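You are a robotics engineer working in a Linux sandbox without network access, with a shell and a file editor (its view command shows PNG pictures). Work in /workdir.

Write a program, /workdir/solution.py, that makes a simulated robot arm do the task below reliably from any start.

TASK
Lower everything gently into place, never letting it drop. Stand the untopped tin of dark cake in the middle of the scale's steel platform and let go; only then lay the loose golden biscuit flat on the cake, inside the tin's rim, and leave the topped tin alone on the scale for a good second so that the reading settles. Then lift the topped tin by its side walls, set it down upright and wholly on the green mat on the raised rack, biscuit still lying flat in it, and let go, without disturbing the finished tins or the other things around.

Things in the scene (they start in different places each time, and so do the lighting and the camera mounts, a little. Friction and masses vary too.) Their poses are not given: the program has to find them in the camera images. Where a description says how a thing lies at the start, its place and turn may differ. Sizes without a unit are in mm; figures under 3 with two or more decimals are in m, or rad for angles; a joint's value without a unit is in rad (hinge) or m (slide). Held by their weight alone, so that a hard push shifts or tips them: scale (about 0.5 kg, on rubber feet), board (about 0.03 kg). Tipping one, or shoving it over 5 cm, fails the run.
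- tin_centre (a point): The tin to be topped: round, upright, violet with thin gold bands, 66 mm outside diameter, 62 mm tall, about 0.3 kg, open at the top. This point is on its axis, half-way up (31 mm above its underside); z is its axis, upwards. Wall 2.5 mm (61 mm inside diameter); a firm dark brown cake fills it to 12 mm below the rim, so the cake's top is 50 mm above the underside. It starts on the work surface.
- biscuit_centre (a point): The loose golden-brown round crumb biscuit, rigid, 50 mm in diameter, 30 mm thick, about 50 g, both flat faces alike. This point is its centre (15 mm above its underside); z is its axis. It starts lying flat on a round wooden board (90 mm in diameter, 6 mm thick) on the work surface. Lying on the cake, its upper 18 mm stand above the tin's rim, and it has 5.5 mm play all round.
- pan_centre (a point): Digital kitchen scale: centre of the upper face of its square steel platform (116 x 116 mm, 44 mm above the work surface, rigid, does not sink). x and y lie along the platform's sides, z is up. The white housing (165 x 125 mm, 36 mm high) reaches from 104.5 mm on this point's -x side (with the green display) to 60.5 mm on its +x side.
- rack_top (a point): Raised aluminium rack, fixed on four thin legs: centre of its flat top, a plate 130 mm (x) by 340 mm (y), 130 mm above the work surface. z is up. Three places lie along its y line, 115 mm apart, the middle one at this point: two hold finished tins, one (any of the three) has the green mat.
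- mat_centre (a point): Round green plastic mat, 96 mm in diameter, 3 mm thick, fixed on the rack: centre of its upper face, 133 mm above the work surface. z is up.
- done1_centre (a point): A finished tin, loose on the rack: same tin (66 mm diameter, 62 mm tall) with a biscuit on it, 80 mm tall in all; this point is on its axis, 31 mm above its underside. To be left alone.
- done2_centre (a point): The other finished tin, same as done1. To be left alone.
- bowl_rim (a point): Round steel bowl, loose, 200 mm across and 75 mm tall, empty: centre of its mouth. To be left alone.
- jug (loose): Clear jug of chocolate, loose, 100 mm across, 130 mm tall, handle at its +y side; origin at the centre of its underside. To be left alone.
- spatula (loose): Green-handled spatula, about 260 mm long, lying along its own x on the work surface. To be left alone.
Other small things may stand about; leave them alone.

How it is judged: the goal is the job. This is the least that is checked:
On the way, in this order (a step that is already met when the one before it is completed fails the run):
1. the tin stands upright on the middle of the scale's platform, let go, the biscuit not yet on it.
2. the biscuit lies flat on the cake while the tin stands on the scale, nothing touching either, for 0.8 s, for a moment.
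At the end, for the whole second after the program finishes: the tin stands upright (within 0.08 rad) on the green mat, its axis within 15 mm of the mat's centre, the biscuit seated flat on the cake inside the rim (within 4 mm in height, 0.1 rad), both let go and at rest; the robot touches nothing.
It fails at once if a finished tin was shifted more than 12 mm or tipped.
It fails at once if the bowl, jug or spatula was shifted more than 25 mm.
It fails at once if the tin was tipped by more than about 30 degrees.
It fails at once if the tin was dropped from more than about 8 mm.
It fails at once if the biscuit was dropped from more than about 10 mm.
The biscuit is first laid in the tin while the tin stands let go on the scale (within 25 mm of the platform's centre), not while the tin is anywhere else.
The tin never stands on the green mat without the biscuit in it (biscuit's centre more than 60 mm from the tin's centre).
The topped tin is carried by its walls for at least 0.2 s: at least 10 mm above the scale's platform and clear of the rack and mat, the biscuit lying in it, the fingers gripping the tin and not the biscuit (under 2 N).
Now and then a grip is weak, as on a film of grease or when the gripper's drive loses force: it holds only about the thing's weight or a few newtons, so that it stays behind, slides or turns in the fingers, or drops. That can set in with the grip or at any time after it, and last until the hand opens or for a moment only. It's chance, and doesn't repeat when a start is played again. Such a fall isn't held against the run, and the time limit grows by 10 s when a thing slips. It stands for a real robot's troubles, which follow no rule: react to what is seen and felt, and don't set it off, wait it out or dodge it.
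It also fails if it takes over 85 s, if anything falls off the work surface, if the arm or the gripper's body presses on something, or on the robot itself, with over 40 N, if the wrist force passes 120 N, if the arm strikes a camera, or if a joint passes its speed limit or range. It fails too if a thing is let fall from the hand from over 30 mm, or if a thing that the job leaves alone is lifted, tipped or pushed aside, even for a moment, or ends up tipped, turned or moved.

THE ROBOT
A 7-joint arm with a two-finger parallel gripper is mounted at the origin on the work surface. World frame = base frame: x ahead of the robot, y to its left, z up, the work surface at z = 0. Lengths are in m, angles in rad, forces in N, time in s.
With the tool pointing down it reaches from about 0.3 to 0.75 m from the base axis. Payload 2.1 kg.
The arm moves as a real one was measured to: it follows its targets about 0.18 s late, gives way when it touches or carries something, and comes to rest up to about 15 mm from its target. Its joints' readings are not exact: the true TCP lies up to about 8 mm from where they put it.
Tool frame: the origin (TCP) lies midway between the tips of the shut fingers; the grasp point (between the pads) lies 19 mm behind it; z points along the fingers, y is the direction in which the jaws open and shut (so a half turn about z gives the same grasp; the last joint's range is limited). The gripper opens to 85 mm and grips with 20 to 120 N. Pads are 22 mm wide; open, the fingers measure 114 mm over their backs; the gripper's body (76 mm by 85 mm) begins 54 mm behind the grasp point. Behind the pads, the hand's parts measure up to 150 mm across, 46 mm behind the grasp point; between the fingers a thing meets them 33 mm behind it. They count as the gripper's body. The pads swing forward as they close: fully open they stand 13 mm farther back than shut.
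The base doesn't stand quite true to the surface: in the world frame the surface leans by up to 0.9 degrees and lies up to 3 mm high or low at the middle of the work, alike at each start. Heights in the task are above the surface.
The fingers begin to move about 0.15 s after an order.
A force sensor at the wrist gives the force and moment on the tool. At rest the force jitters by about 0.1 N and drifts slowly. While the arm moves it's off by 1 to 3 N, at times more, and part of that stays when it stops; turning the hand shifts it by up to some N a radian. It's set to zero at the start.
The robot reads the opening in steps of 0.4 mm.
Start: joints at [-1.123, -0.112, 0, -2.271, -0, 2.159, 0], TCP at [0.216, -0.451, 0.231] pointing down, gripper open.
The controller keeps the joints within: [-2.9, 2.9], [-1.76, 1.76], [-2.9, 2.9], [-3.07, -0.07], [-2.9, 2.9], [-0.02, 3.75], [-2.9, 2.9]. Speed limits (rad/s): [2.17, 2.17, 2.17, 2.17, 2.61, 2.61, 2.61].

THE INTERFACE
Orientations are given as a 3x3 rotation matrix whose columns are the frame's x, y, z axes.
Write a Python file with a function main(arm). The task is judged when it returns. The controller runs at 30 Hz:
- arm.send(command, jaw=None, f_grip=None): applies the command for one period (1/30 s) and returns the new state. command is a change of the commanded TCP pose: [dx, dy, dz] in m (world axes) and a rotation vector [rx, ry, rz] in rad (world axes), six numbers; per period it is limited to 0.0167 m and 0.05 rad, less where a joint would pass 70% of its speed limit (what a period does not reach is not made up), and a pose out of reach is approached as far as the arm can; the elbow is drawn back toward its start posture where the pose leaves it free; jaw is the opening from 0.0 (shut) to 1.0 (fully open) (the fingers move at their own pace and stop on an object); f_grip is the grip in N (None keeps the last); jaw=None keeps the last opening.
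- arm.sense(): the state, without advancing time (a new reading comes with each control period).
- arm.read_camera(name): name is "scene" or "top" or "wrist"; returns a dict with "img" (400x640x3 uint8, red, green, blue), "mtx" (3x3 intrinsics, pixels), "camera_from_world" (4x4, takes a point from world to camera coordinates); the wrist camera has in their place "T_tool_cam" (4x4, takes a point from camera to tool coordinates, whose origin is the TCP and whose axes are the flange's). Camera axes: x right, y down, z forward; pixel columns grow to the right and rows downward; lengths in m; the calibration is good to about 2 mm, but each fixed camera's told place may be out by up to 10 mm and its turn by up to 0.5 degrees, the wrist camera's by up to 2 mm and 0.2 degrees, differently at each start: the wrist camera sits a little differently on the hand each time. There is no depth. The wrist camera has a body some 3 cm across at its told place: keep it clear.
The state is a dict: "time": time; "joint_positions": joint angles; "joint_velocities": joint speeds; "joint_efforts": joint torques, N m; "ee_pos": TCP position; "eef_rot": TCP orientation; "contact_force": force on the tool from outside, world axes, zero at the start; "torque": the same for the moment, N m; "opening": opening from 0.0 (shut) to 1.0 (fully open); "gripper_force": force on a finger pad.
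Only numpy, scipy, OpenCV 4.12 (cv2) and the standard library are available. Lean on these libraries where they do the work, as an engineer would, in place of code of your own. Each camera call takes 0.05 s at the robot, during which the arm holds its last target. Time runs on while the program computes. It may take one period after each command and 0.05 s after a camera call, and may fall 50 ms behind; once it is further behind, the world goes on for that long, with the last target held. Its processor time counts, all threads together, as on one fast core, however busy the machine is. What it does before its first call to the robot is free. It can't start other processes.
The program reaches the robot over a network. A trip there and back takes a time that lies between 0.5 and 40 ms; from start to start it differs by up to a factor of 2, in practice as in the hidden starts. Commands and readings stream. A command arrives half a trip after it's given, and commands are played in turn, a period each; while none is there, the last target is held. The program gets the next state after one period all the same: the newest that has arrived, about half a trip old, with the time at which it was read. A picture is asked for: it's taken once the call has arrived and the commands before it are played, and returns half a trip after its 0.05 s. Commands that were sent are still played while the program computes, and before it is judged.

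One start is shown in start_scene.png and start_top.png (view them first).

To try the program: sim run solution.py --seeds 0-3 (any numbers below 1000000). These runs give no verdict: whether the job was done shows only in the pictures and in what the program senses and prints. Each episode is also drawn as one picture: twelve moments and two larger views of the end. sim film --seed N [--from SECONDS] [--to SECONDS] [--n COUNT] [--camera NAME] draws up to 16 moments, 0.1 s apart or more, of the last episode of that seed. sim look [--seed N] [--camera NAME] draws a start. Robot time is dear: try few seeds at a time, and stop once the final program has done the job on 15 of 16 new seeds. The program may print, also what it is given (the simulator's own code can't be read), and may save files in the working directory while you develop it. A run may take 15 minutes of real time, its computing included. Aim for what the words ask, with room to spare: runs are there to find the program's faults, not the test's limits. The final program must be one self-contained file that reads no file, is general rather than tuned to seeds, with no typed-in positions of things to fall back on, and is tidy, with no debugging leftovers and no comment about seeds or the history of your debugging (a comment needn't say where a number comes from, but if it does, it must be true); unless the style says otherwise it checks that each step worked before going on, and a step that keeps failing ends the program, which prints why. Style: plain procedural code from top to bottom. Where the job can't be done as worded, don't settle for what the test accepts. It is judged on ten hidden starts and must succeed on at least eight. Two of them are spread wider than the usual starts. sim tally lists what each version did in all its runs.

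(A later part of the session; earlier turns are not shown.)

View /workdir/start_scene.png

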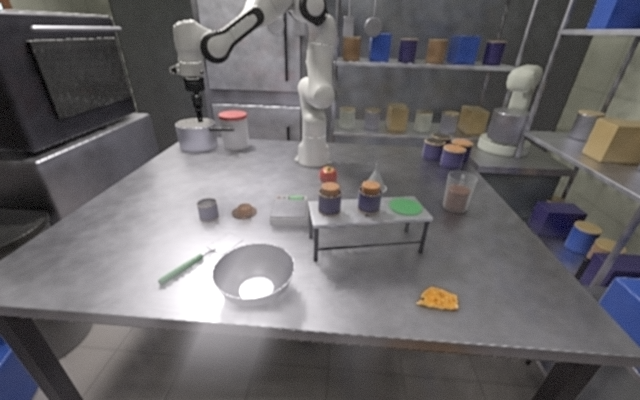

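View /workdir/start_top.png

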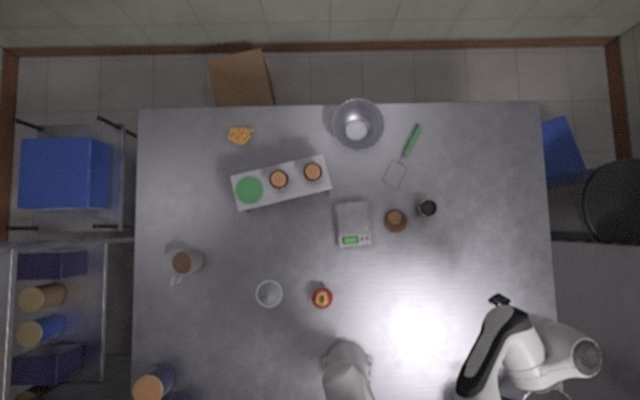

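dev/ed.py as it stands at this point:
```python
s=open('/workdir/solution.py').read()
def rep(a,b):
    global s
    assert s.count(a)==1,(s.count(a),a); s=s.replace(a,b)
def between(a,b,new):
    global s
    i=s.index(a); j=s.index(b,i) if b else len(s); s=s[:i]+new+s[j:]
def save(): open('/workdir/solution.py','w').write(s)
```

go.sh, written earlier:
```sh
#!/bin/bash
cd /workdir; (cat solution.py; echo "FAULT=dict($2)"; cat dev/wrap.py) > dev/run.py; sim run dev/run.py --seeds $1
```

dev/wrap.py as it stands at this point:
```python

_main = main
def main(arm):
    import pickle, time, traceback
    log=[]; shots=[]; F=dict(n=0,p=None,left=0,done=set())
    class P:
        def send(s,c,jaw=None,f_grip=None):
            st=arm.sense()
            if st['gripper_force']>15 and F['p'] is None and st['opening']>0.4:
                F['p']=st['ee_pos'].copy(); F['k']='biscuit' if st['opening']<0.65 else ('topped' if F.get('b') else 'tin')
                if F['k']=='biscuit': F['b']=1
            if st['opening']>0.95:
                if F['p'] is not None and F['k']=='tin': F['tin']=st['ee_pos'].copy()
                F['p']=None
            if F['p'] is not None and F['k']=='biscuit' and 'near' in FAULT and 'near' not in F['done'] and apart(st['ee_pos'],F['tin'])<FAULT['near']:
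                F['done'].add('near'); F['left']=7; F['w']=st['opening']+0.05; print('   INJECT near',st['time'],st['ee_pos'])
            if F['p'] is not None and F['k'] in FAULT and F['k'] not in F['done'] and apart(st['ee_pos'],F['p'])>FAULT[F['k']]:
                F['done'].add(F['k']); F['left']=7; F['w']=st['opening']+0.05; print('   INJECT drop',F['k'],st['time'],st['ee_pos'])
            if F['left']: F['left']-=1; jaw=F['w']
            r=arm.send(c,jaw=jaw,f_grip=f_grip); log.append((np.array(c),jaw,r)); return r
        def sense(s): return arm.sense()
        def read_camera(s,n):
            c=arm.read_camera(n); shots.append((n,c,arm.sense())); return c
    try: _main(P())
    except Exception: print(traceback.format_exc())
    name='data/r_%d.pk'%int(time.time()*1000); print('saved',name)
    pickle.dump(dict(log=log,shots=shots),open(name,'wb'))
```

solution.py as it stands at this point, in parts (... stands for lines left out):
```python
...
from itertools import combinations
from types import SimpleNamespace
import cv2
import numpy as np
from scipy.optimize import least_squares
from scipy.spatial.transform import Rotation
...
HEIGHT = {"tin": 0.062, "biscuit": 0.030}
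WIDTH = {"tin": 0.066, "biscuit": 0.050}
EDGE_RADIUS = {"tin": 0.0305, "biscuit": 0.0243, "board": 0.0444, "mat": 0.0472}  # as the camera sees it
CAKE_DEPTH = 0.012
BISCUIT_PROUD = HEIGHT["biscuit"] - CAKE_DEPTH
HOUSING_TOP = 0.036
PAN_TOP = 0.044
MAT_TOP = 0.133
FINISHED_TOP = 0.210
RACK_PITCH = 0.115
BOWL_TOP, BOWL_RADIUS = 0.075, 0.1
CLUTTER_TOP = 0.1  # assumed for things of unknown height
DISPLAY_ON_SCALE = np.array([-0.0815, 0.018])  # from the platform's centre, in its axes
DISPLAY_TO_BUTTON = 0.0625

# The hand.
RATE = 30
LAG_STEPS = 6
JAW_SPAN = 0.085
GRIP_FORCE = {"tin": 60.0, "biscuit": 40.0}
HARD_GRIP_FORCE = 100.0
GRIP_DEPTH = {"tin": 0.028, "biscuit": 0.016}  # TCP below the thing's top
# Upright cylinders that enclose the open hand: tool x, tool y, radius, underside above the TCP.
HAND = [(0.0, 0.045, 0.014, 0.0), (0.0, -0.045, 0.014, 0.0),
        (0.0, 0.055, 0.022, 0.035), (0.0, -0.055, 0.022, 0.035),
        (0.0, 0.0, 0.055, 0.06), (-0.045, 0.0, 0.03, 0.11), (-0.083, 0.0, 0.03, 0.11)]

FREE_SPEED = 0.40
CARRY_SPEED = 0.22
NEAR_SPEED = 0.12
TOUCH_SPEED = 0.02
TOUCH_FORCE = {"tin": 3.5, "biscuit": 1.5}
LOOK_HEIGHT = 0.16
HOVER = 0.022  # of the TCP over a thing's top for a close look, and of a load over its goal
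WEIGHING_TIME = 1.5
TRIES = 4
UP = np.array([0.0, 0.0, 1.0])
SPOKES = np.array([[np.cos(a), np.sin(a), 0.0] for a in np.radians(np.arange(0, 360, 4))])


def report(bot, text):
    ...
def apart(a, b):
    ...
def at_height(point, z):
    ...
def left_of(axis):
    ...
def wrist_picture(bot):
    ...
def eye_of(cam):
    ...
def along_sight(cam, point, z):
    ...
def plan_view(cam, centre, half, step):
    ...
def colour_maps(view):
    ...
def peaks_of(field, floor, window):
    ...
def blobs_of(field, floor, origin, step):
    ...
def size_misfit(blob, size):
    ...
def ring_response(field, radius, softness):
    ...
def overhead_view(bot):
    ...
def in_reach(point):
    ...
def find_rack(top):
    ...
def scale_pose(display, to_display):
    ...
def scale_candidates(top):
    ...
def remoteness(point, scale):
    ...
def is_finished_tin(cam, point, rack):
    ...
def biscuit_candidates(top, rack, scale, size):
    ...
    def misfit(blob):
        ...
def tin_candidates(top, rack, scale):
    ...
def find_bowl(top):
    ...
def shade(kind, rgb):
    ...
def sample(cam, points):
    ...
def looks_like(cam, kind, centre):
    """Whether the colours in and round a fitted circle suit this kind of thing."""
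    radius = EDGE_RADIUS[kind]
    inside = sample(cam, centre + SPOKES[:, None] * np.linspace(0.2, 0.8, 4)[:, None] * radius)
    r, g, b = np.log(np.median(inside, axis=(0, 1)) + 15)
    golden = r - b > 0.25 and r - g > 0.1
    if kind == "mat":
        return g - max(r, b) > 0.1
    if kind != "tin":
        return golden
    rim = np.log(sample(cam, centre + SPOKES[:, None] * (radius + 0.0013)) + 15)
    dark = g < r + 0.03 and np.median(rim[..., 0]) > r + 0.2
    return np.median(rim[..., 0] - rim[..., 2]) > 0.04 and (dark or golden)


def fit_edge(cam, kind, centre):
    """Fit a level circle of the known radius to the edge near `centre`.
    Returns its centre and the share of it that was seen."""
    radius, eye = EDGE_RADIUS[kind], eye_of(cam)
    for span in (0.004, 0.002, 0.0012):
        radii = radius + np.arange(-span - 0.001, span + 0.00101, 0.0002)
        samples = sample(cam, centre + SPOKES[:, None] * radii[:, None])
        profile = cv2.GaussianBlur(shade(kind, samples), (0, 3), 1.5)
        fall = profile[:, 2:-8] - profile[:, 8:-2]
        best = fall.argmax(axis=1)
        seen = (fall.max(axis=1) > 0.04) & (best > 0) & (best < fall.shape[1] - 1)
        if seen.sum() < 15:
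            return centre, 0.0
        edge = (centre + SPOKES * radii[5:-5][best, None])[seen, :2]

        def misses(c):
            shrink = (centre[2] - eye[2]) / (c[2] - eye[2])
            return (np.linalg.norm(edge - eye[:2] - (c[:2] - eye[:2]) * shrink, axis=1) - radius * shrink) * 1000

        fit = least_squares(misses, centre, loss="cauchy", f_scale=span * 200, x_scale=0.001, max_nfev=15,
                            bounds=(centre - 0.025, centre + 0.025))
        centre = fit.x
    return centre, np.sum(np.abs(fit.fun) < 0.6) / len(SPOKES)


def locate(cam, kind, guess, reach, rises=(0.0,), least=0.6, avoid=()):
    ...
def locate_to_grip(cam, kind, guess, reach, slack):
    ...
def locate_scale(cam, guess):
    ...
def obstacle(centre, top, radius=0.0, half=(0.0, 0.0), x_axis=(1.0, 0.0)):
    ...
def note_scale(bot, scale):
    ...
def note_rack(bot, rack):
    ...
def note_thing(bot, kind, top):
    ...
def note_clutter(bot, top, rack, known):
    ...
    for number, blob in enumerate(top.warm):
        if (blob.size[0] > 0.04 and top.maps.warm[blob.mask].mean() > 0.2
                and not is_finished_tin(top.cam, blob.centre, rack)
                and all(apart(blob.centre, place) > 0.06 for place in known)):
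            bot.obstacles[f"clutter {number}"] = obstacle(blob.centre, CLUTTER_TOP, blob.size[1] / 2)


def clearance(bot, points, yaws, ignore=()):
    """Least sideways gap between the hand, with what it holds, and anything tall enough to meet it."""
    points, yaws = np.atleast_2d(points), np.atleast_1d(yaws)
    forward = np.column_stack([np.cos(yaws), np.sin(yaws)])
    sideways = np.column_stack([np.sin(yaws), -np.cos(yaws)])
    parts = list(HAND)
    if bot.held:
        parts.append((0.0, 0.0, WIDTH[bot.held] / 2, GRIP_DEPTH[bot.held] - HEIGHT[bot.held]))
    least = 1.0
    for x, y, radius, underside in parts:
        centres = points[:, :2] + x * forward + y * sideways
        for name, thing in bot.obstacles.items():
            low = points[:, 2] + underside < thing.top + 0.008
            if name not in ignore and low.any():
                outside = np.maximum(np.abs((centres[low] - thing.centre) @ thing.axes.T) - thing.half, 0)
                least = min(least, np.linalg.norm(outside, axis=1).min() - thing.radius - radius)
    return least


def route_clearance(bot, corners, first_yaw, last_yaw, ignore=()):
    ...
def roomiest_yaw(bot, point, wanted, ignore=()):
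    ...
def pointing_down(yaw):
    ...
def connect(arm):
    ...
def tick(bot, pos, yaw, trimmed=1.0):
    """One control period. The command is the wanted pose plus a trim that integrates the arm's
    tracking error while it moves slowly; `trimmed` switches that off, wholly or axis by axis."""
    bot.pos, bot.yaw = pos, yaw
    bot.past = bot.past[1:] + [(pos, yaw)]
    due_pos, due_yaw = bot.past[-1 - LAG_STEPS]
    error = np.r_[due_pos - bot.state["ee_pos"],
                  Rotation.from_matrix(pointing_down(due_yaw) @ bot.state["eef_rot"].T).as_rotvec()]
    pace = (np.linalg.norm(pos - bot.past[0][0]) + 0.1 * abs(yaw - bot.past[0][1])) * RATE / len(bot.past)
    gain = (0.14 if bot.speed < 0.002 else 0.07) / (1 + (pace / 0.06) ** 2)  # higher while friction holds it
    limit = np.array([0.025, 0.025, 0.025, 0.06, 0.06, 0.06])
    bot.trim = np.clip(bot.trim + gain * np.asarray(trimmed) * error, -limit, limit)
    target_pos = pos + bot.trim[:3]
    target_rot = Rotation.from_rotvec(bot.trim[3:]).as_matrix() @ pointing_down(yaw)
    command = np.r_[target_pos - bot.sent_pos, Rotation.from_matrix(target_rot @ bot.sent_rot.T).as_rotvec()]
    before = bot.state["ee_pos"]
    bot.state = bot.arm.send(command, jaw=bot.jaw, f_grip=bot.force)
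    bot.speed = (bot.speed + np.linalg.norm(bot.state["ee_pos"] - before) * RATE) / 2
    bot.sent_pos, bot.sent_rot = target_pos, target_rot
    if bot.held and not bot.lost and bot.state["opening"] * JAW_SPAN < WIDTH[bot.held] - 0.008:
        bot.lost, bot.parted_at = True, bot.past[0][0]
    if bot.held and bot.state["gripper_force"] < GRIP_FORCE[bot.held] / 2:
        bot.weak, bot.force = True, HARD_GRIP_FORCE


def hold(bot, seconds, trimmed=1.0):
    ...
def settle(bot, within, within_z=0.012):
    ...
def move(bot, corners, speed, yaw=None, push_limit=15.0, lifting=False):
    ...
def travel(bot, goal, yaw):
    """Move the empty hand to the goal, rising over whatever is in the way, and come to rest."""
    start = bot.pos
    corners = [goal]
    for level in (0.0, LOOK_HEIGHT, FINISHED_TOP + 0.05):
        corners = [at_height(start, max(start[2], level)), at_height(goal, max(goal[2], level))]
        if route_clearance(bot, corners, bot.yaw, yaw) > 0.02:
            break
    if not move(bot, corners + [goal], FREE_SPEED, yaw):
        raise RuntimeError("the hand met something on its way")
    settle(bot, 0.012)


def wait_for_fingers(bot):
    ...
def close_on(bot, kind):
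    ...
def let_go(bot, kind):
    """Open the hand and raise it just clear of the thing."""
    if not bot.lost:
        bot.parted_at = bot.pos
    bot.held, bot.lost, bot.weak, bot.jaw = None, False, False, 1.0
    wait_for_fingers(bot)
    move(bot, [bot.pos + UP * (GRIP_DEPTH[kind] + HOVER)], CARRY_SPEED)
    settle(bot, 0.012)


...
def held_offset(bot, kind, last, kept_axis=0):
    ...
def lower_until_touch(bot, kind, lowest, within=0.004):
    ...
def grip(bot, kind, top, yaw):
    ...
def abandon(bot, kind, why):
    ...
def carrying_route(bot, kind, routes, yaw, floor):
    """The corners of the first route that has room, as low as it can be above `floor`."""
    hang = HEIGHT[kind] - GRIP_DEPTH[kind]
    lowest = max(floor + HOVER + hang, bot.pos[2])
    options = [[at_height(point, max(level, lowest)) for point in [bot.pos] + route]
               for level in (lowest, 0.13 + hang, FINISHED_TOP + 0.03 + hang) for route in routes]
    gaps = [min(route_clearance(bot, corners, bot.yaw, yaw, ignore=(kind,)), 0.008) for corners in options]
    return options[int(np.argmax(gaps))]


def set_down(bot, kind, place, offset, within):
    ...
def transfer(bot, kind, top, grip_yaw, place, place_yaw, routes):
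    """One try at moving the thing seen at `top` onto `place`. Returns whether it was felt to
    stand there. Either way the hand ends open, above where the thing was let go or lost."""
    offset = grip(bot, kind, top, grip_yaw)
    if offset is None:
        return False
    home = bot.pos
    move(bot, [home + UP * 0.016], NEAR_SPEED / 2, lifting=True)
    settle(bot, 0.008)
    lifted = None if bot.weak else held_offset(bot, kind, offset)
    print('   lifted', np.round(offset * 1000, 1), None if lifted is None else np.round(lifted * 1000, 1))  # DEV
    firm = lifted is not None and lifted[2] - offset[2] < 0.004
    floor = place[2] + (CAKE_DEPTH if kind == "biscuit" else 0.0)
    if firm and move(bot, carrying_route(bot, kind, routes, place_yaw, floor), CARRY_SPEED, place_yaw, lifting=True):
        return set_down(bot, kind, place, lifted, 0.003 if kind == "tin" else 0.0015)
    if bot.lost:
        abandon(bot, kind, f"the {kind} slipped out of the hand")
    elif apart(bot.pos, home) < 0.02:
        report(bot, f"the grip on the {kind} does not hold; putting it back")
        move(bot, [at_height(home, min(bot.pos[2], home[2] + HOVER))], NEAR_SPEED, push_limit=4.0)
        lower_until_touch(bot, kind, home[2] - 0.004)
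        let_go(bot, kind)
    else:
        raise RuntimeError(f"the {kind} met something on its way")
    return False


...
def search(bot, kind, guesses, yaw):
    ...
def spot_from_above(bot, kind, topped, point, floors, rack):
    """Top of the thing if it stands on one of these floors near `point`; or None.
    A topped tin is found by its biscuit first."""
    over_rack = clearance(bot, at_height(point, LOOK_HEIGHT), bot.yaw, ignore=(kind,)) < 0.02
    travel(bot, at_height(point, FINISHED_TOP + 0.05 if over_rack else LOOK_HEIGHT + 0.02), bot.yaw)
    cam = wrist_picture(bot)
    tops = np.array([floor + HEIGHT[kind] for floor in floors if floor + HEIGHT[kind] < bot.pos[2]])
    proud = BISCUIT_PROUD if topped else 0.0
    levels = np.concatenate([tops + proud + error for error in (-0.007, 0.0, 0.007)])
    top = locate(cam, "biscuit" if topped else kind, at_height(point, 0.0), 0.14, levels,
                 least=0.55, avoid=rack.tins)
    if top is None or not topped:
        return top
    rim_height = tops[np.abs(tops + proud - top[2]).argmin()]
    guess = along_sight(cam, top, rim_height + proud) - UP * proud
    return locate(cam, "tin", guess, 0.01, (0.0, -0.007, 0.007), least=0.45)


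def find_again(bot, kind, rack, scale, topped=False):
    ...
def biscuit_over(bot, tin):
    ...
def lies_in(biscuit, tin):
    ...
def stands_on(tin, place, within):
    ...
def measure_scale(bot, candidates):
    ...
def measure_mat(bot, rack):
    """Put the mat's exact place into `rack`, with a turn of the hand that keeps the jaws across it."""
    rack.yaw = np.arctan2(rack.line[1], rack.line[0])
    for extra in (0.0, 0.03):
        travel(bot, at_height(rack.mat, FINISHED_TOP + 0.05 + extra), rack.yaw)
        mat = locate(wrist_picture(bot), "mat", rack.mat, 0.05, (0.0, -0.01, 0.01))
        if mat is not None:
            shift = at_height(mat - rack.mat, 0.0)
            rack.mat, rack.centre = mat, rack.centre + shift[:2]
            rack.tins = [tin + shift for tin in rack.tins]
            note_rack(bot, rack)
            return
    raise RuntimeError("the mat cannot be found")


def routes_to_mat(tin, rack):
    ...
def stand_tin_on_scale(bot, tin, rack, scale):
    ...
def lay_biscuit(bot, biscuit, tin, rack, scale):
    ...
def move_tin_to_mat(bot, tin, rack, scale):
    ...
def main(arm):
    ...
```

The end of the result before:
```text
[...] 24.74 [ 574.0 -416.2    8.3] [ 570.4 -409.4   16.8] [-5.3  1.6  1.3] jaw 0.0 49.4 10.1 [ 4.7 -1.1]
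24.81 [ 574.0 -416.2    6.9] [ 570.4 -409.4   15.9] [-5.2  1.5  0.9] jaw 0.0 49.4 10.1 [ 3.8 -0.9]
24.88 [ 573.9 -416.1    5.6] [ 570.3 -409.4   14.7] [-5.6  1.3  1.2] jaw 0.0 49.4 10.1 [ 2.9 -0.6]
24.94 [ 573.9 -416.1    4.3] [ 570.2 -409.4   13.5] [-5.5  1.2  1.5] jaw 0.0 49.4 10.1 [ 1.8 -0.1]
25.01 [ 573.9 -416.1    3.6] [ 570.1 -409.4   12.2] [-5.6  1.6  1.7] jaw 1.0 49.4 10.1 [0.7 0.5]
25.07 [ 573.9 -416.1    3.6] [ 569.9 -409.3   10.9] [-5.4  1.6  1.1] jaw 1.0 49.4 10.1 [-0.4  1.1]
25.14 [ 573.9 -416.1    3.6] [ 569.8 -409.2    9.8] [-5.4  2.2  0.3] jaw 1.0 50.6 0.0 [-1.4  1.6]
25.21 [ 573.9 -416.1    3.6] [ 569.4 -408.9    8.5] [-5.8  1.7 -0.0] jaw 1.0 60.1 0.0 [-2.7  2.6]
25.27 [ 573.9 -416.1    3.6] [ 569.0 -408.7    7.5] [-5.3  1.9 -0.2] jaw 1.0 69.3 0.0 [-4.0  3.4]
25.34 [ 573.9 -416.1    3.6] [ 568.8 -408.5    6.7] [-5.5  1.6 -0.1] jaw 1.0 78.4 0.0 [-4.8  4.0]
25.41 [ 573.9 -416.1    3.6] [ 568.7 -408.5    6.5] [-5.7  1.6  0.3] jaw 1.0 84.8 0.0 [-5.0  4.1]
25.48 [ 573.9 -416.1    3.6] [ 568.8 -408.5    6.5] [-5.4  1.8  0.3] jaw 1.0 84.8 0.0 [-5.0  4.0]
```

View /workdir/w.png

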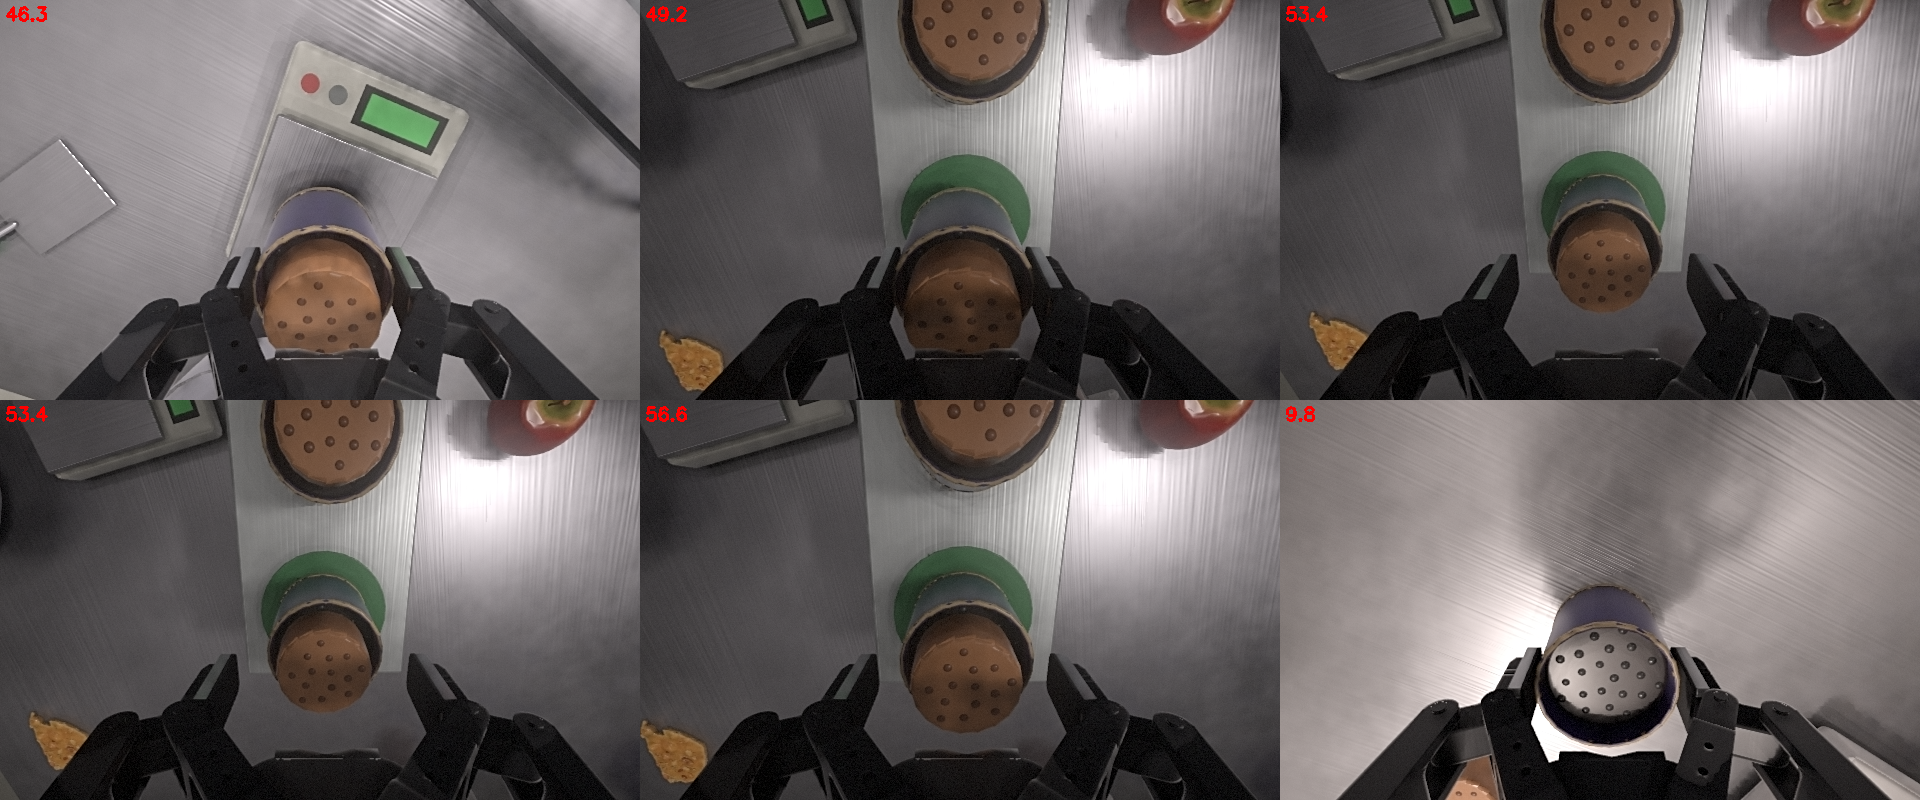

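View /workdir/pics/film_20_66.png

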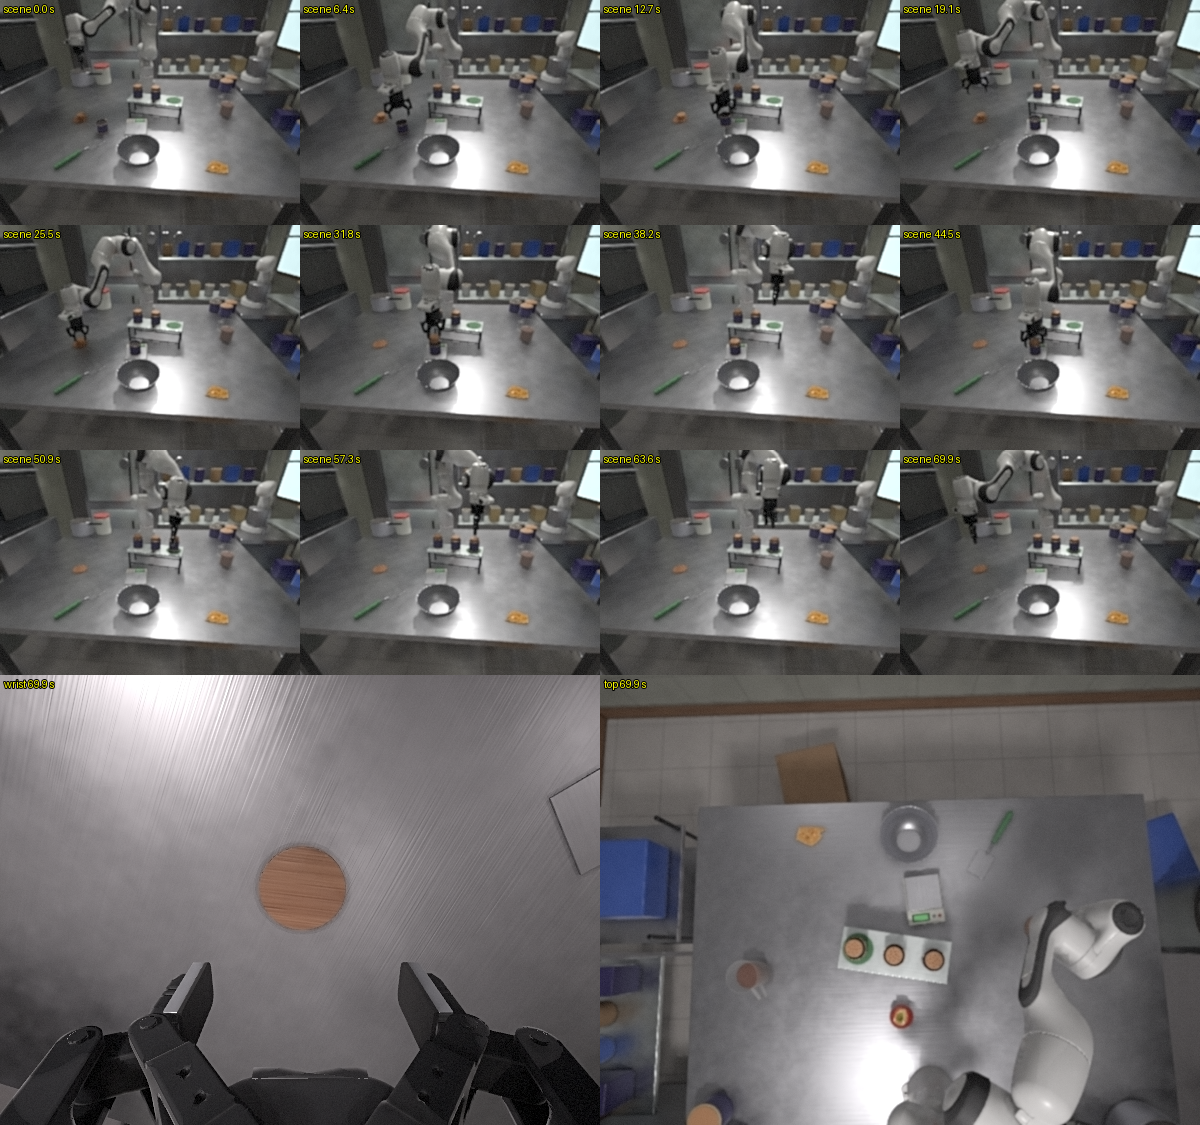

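```bash
cd /workdir/dev; python3 - <<'E'
from ed import *
rep("HARD_GRIP_FORCE = 100.0\n","")
rep("bot.weak, bot.force = True, HARD_GRIP_FORCE","bot.weak = True")
between('''    rim = np.log(sample(cam, centre + SPOKES[:, None] * (radius + 0.0013))''',"\n\ndef fit_edge",'''    within, rim = np.log(sample(cam, centre + SPOKES * (radius + np.array([-0.002, 0.0013]))[:, None, None]) + 15)
    bright_gold = (np.median(rim[:, 0] - rim[:, 2]) > 0.04
                   and np.median(rim[:, 0]) > np.percentile(within[:, 0], 25) + 0.3)
    return bright_gold and g < r + 0.03
''')
rep('''    golden = r - b > 0.25 and r - g > 0.1
''','')
rep("        return golden\n","        return r - b > 0.25 and r - g > 0.1\n")
rep('''    """Open the hand and raise it just clear of the thing."""
    if not bot.lost:
        bot.parted_at = bot.pos
''','''    """Stop pressing down, open the hand, and raise it just clear of the thing."""
    if not bot.lost:
        bot.parted_at = bot.pos = at_height(bot.pos, bot.state["ee_pos"][2])
        bot.trim[2] = np.clip(bot.sent_pos[2] - bot.pos[2], -0.002, 0.0)
''')
rep('''    home = bot.pos
''','''    home = at_height(bot.pos, bot.state["ee_pos"][2])
''')
rep("lower_until_touch(bot, kind, home[2] - 0.004)","lower_until_touch(bot, kind, home[2] + 0.001)")
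rep("ignore=(kind,)), 0.008) for corners","ignore=(kind,)), ROOM) for corners")
rep("bot.yaw, yaw) > 0.02:","bot.yaw, yaw) > ROOM:")
rep("LOOK_HEIGHT = 0.16\n","ROOM = 0.022  # wanted beside the hand on its way\nLOOK_HEIGHT = 0.16\nRACK_LOOK_HEIGHT = FINISHED_TOP + 0.05\n")
rep('''    over_rack = clearance(bot, at_height(point, LOOK_HEIGHT), bot.yaw, ignore=(kind,)) < 0.02
    travel(bot, at_height(point, FINISHED_TOP + 0.05 if over_rack else LOOK_HEIGHT + 0.02), bot.yaw)
''','''    near_rack = gap_to(bot.obstacles["rack"], point[None, :2]) < 0.12
    travel(bot, at_height(point, RACK_LOOK_HEIGHT if near_rack else LOOK_HEIGHT + 0.02), bot.yaw)
''')
rep('''                outside = np.maximum(np.abs((centres[low] - thing.centre) @ thing.axes.T) - thing.half, 0)
                least = min(least, np.linalg.norm(outside, axis=1).min() - thing.radius - radius)
''','''                least = min(least, gap_to(thing, centres[low]) - radius)
''')
rep('''def clearance(''','''def gap_to(thing, points):
    """Least sideways distance from an obstacle to any of the points."""
    outside = np.maximum(np.abs((points - thing.centre) @ thing.axes.T) - thing.half, 0)
    return np.linalg.norm(outside, axis=1).min() - thing.radius


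def clearance(''')
rep("(0.0, LOOK_HEIGHT, FINISHED_TOP + 0.05)","(0.0, LOOK_HEIGHT, RACK_LOOK_HEIGHT)")
rep("FINISHED_TOP + 0.05 + extra","RACK_LOOK_HEIGHT + extra")
save()
s=open('wrap.py').read()
s=s.replace("_main = main\n","""_main = main
_tick = tick
MINS = {}
def tick(bot, *a, **k):
    _tick(bot, *a, **k)
    R = bot.state['eef_rot']; y = np.arctan2(R[1, 0], R[0, 0]); p = bot.state['ee_pos']
    for n in list(bot.obstacles):
        if n in ('tin', 'biscuit') and (bot.held == n or apart(p, bot.obstacles[n].centre) < 0.02): continue
        if n in ('rack', 'scale') and gap_to(bot.obstacles[n], p[None, :2]) < 0.001: continue
        if gap_to(bot.obstacles[n], p[None, :2]) > 0.15: continue
        c = clearance(bot, p, y, [m for m in bot.obstacles if m != n])
        if c < MINS.get(n, (0.06,))[0]: MINS[n] = (round(float(c), 3), round(bot.state['time'], 1))
""").replace("    name='data","    print('least gaps',MINS)\n    name='data")
open('wrap.py','w').write(s)
E
cd ..; cat > dev/rimtest.py <<'E'
import sys; sys.path.insert(0,'/workdir')
from solution import *
import solution; solution.print=lambda *a:None
import pickle,glob
n=bad=0
for f in sorted(glob.glob('data/r_*')):
    for nm,c,s in pickle.load(open(f,'rb'))['shots']:
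        if nm=='wrist' and 0.7<s['opening']<0.8:
            r=held_offset(SimpleNamespace(arm=SimpleNamespace(read_camera=lambda n:c,sense=lambda:s),lost=False),'tin',np.array([0,0,-.028]),2); n+=1
            if r is None or np.abs(r[:2]).max()>.004: bad+=1; print(f,s['time'],r)
print(n,bad)
E
python3 dev/rimtest.py; dev/go.sh 66,47,100,101
```

```text
101 0
seed 66: ran (60.45 s, 0.86 s of it while the program computed)
  peaks (forces smoothed over 0.04 s; joint_speed as a share of its limit): {'wrist_N': 5.43, 'joint_speed': 0.35}
  printed:
       scale [ 0.64153374 -0.00569992  0.04738828] 0.4979718799768266
       locate tin [ 623.8 -205.5   62. ] 1.0
       locate tin [ 623.4 -205.2   62.2] 1.0
       grip [1.1 0.1 1.1] 64.1 66 10.05 room 0.077
       locate tin [ 624.3 -206.2   61.9] 1.0
       locate tin [ 623.8 -206.7   77.3] 1.0
       lifted [ -0.8   1.  -26.9] [ -0.8   1.  -26.9]
       locate tin [642.4  -6.8 130.9] 0.97
       offset [ -0.8   0.9 -27. ] 
       touch [641.6  -5.1  82.5] expected [641.8  -4.5] 82.4
       locate tin [641.4  -7.1 109.2] 1.0
    [ 17.7 s] the tin stands on the scale, 1 mm from its middle
       locate biscuit [ 499.6 -388.3   31.2] 0.73
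       locate board [ 509.  -396.6    1. ] 0.99
       locate biscuit [ 498.9 -387.1   32.1] 0.81
       locate board [ 508.6 -395.1    2.4] 0.89
       grip [ 1.5 -1.4  0. ] 48.2 41 25.4167 room 0.231
       locate biscuit [ 501.  -389.3   31.1] 0.86
       locate biscuit [ 502.5 -390.1   45.2] 0.87
       lifted [ -0.5   1.1 -16. ] [ -0.5   1.1 -15.9]
       locate biscuit [641.8  -8.9 161.3] 0.88
       offset [ -0.5   1.3 -15.8] 
       locate tin [642.1  -7.5 109.4] 0.61
       touch [642.5  -6.2 111.1] expected [641.9  -6.2] 111.6
       locate tin [641.3  -7.6 109.8] 0.67
       locate biscuit [643.3  -7.6 126.6] 0.81
       over [ 2.  -0.1 16.7]
    [ 36.7 s] the biscuit lies on the cake, 1 mm from its middle
       locate mat [462.1 206.8 136.7] 1.0
       locate tin [642.   -7.5 109.4] 0.71
       grip [-1.   0.4 -0.5] 63.7 15 45.1583 room 0.059
    [ 45.2 s] the grip on the tin is weak
       locate tin [642.   -8.4 110.1] 0.72
       locate tin [642.3  -8.6 110.8] 0.73
       grip [0.2 0.8 1.1] 62.9 66 51.375 room 0.059
       locate tin [642.7  -8.8 109.4] 0.63
       locate tin [641.8  -9.9 124.1] 0.63
       lifted [ -1.2   1.  -26.9] [ -1.2   1.  -26.8]
       locate tin [461.6 205.4 222.4] 0.61
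       offset [ -1.2   0.9 -28.6] 
       touch [460.9 208.4 173.9] expected [461.4 208.2] 170.1
       locate tin [461.5 207.8 198.8] 0.71
       locate biscuit [462.3 209.2 215.5] 0.86
       over [ 0.7  1.4 16.7]
    [ 59.0 s] the topped tin stands on the mat, 1 mm from its middle
    least gaps {'finished 0': (0.051, 1.9), 'bowl': (0.04, 13.2), 'finished 1': (0.012, 40.0)}
    saved data/r_1799215293405.pk
seed 47: ran (55.64 s, 1.0 s of it while the program computed)
  peaks (forces smoothed over 0.04 s; joint_speed as a share of its limit): {'wrist_N': 4.25, 'joint_speed': 0.45}
  printed:
       scale [0.69772439 0.01588473 0.04669766] 0.5420267918401519
       locate tin [ 429.6 -249.9   57.2] 1.0
       locate tin [ 429.7 -248.9   57. ] 1.0
       grip [ 1.7 -1.1 -0.5] 62.9 66 10.1917 room 0.168
       locate tin [ 430.5 -250.    57.5] 0.97
       locate tin [ 431.3 -250.4   72.6] 0.94
       lifted [ -0.5  -0.4 -28.5] [ -0.5  -0.4 -28.5]
       locate tin [697.7  14.7 194.2] 0.98
       offset [ -0.5  -0.4 -28.2] 
       touch [698.6  16.   79.8] expected [698.3  15.8] 80.5
       locate tin [697.6  15.5 108.3] 1.0
    [ 20.4 s] the tin stands on the scale, 0 mm from its middle
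       locate biscuit [ 658.2 -259.4   33.5] 0.64
       locate board [ 649.7 -265.3    5.1] 0.92
       locate biscuit [ 660.2 -257.1   27.8] 0.8
       locate board [ 649.5 -264.7    4.2] 0.8
       grip [ 1.3  0.1 -0.4] 48.2 41 27.1917 room 0.154
       locate biscuit [ 659.9 -257.1   30.4] 0.73
       locate biscuit [ 662.2 -258.    46.3] 0.73
       lifted [ -0.8  -0.7 -16.4] [ -0.8  -0.1 -16.3]
       locate biscuit [693.2  18.  158.7] 0.7
       offset [ -0.8  -0.6 -16.2] 
       locate tin [698.4  14.9 108.1] 0.59
       touch [702.2  14.7 110.1] expected [699.4  14.8] 109.9
       locate tin [697.8  15.2 108. ] 0.63
       locate biscuit [701.4  14.4 124.4] 0.76
       over [ 3.6 -0.8 16.4]
    [ 37.2 s] the biscuit lies on the cake, 3 mm from its middle
       locate mat [532.2 159.  136.9] 1.0
       locate tin [698.7  15.1 108. ] 0.68
       grip [0.6 0.3 0. ] 62.9 66 45.8167 room 0.067
       locate tin [698.5  15.7 107.7] 0.68
       locate tin [701.4  15.4 121.5] 0.67
       lifted [ -0.6  -0.5 -28. ] [ -0.6  -0.5 -28. ]
       locate tin [533.2 161.  217.6] 0.59
       offset [ -0.6  -0.4 -26.2] 
       touch [534.5 159.3 168.7] expected [532.7 159.5] 172.7
       locate tin [533.7 158.3 197.5] 0.7
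       locate biscuit [536.  159.3 216.1] 0.73
       over [ 2.3  1.  18.6]
    [ 54.2 s] the topped tin stands on the mat, 2 mm from its middle
    least gaps {'finished 0': (0.035, 39.7), 'rack': (0.033, 14.0), 'finished 1': (0.044, 49.5)}
    saved data/r_1799215290589.pk
seed 100: ran (60.28 s, 0.88 s of it while the program computed)
  peaks (forces smoothed over 0.04 s; joint_speed as a share of its limit): {'wrist_N': 5.76, 'joint_speed': 0.62}
  printed:
       scale [ 0.49523166 -0.16490296  0.04437375] 0.463779920781523
       locate tin [ 627.9 -357.5   61.6] 1.0
       locate tin [ 628.4 -356.7   61.2] 0.99
       grip [ 2.3 -0.6  0.4] 63.3 65 9.2417 room 0.088
       locate tin [ 630.  -357.    60.8] 0.94
       locate tin [ 630.2 -357.6   75.2] 0.96
       lifted [ -0.6  -0.4 -27.6] [ -0.6  -0.5 -27.5]
       locate tin [ 492.8 -165.5  128.9] 0.93
       offset [ -0.6  -0.4 -27.7] 
       touch [ 497.6 -165.5   78.2] expected [ 495.9 -165. ] 78.7
       locate tin [ 496.3 -166.2  106.3] 0.98
    [ 17.9 s] the tin stands on the scale, 2 mm from its middle
       locate biscuit [ 497.1 -400.2   30.4] 0.76
       locate board [ 504.3 -411.3    3.1] 0.94
       locate biscuit [ 496.9 -399.    32. ] 0.67
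       locate board [ 504.7 -409.6    3.1] 0.72
       grip [ 2.1 -0.7  0.1] 48.2 41 24.9167 room 0.117
       locate biscuit [ 498.4 -399.6   31.3] 0.72
       locate biscuit [ 499.3 -401.2   45.8] 0.84
       lifted [ -1.   -0.3 -16. ] [ -1.   -0.4 -15.9]
       locate biscuit [ 497.3 -164.8  156.3] 0.8
       offset [ -1.   -0.5 -16.1] 
       locate tin [ 496.6 -166.7  105.9] 0.62
       touch [ 498.1 -167.4  107.8] expected [ 497.7 -166.7] 107.8
       locate tin [ 496.3 -166.1  106.2] 0.74
       locate biscuit [ 496.8 -167.7  123.6] 0.83
       over [ 0.5 -1.6 17.4]
    [ 35.4 s] the biscuit lies on the cake, 2 mm from its middle
       locate mat [466.9  74.  135.9] 1.0
       locate tin [ 496.8 -166.4  106.5] 0.64
       grip [-1.1 -0.1 -0.8] 63.3 65 43.35 room 0.113
       locate tin [ 494.7 -168.   111.7] 0.52
       locate tin [ 501.8 -162.7  109.4] 0.53
       lifted [  2.4   0.8 -28.8] [  2.4  -0.6 -22.4]
    [ 44.6 s] the grip on the tin does not hold; putting it back
       locate tin [ 498.  -166.   106.2] 0.7
       locate tin [ 498.3 -166.1  106.6] 0.69
       grip [ 2.5 -0.2 -1. ] 63.3 65 50.825 room 0.113
       locate tin [ 498.9 -167.1  107.2] 0.56
       locate tin [ 495.2 -167.8  124.6] 0.5
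       lifted [ -1.6  -0.2 -29. ] [ -1.6   0.  -30.1]
       locate tin [465.   72.  221.9] 0.62
       offset [ -1.6  -0.5 -28.5] 
       touch [468.4  76.9 169.6] expected [467.3  75.6] 169.4
       locate tin [467.1  75.1 198.8] 0.72
       locate biscuit [469.   73.9 217.5] 0.72
       over [ 1.8 -1.2 18.7]
    [ 58.9 s] the topped tin stands on the mat, 1 mm from its middle
    least gaps {'finished 0': (0.045, 57.2)}
    saved data/r_1799215298159.pk
seed 101: ran (54.55 s, 0.79 s of it while the program computed)
  peaks (forces smoothed over 0.04 s; joint_speed as a share of its limit): {'wrist_N': 4.33, 'joint_speed': 0.53}
  printed:
       scale [ 0.68210886 -0.17325973  0.04683367] 0.7591518268443276
       locate tin [ 474.5 -219.9   59.5] 0.99
       locate tin [ 474.5 -219.1   60.6] 1.0
       grip [ 2.4 -1.   0.1] 64.9 66 9.175 room 0.06
       locate tin [ 475.7 -220.    60.9] 1.0
       locate tin [ 475.9 -220.6   75.8] 0.99
       lifted [ -0.6  -0.8 -27.9] [ -0.6  -0.8 -27.9]
       locate tin [ 681.8 -173.5  134.2] 1.0
       offset [ -0.6  -0.8 -28.1] 
       touch [ 685.6 -174.7   80.4] expected [ 683.  -173.4] 80.7
       locate tin [ 684.7 -174.9  107.9] 1.0
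    [ 17.2 s] the tin stands on the scale, 3 mm from its middle
       locate biscuit [ 539.9 -372.1   35.7] 0.8
       locate board [ 528.2 -384.1    4.9] 0.83
       locate biscuit [ 540.1 -371.6   34.1] 0.92
       locate board [ 528.4 -383.4    4.2] 0.83
       grip [ 1.4 -0.1 -0.7] 48.2 41 23.8 room 0.11
       locate biscuit [ 540.6 -371.7   33.8] 0.89
       locate biscuit [ 542.9 -373.4   48.8] 0.9
       lifted [ -0.7  -0.6 -16.7] [ -0.7  -0.6 -16.6]
       locate biscuit [ 683.  -175.6  163. ] 0.81
       offset [ -0.7  -0.8 -17. ] 
       locate tin [ 685.4 -175.2  108. ] 0.62
       touch [ 686.4 -175.9  109.9] expected [ 686.5 -175.3] 109.0
       locate tin [ 684.7 -175.1  108.1] 0.67
       locate biscuit [ 684.7 -176.7  128.3] 0.87
       over [-0.  -1.6 20.2]
    [ 33.6 s] the biscuit lies on the cake, 2 mm from its middle
       locate mat [643.6 218.8 140.4] 0.97
       locate tin [ 685.  -175.2  108.9] 0.72
       grip [ 2.1 -0.  -0.5] 64.9 66 42.4 room 0.048
       locate tin [ 685.5 -175.6  108.7] 0.67
       locate tin [ 685.  -176.   123.2] 0.66
       lifted [ -1.5  -0.7 -28.5] [ -1.5  -0.8 -28.4]
       locate tin [643.9 216.7 225.1] 0.68
       offset [ -1.5  -0.7 -28.7] 
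       touch [648.6 222.1 174.5] expected [644.3 220.3] 173.8
       locate tin [647.6 221.  202.1] 0.7
       locate biscuit [648.6 220.3 221.2] 0.91
       over [ 1.  -0.6 19.1]
    [ 53.1 s] the topped tin stands on the mat, 5 mm from its middle
    least gaps {'finished 1': (0.046, 46.1), 'scale': (0.058, 10.5), 'rack': (0.044, 12.5), 'finished 0': (0.047, 49.6)}
    saved data/r_1799215284458.pk
seed 47 drawn, picture: /workdir/pics/film_24_47.png
seed 66 drawn, picture: /workdir/pics/film_24_66.png
seed 100 drawn, picture: /workdir/pics/film_24_100.png
seed 101 drawn, picture: /workdir/pics/film_24_101.png
4 run
```

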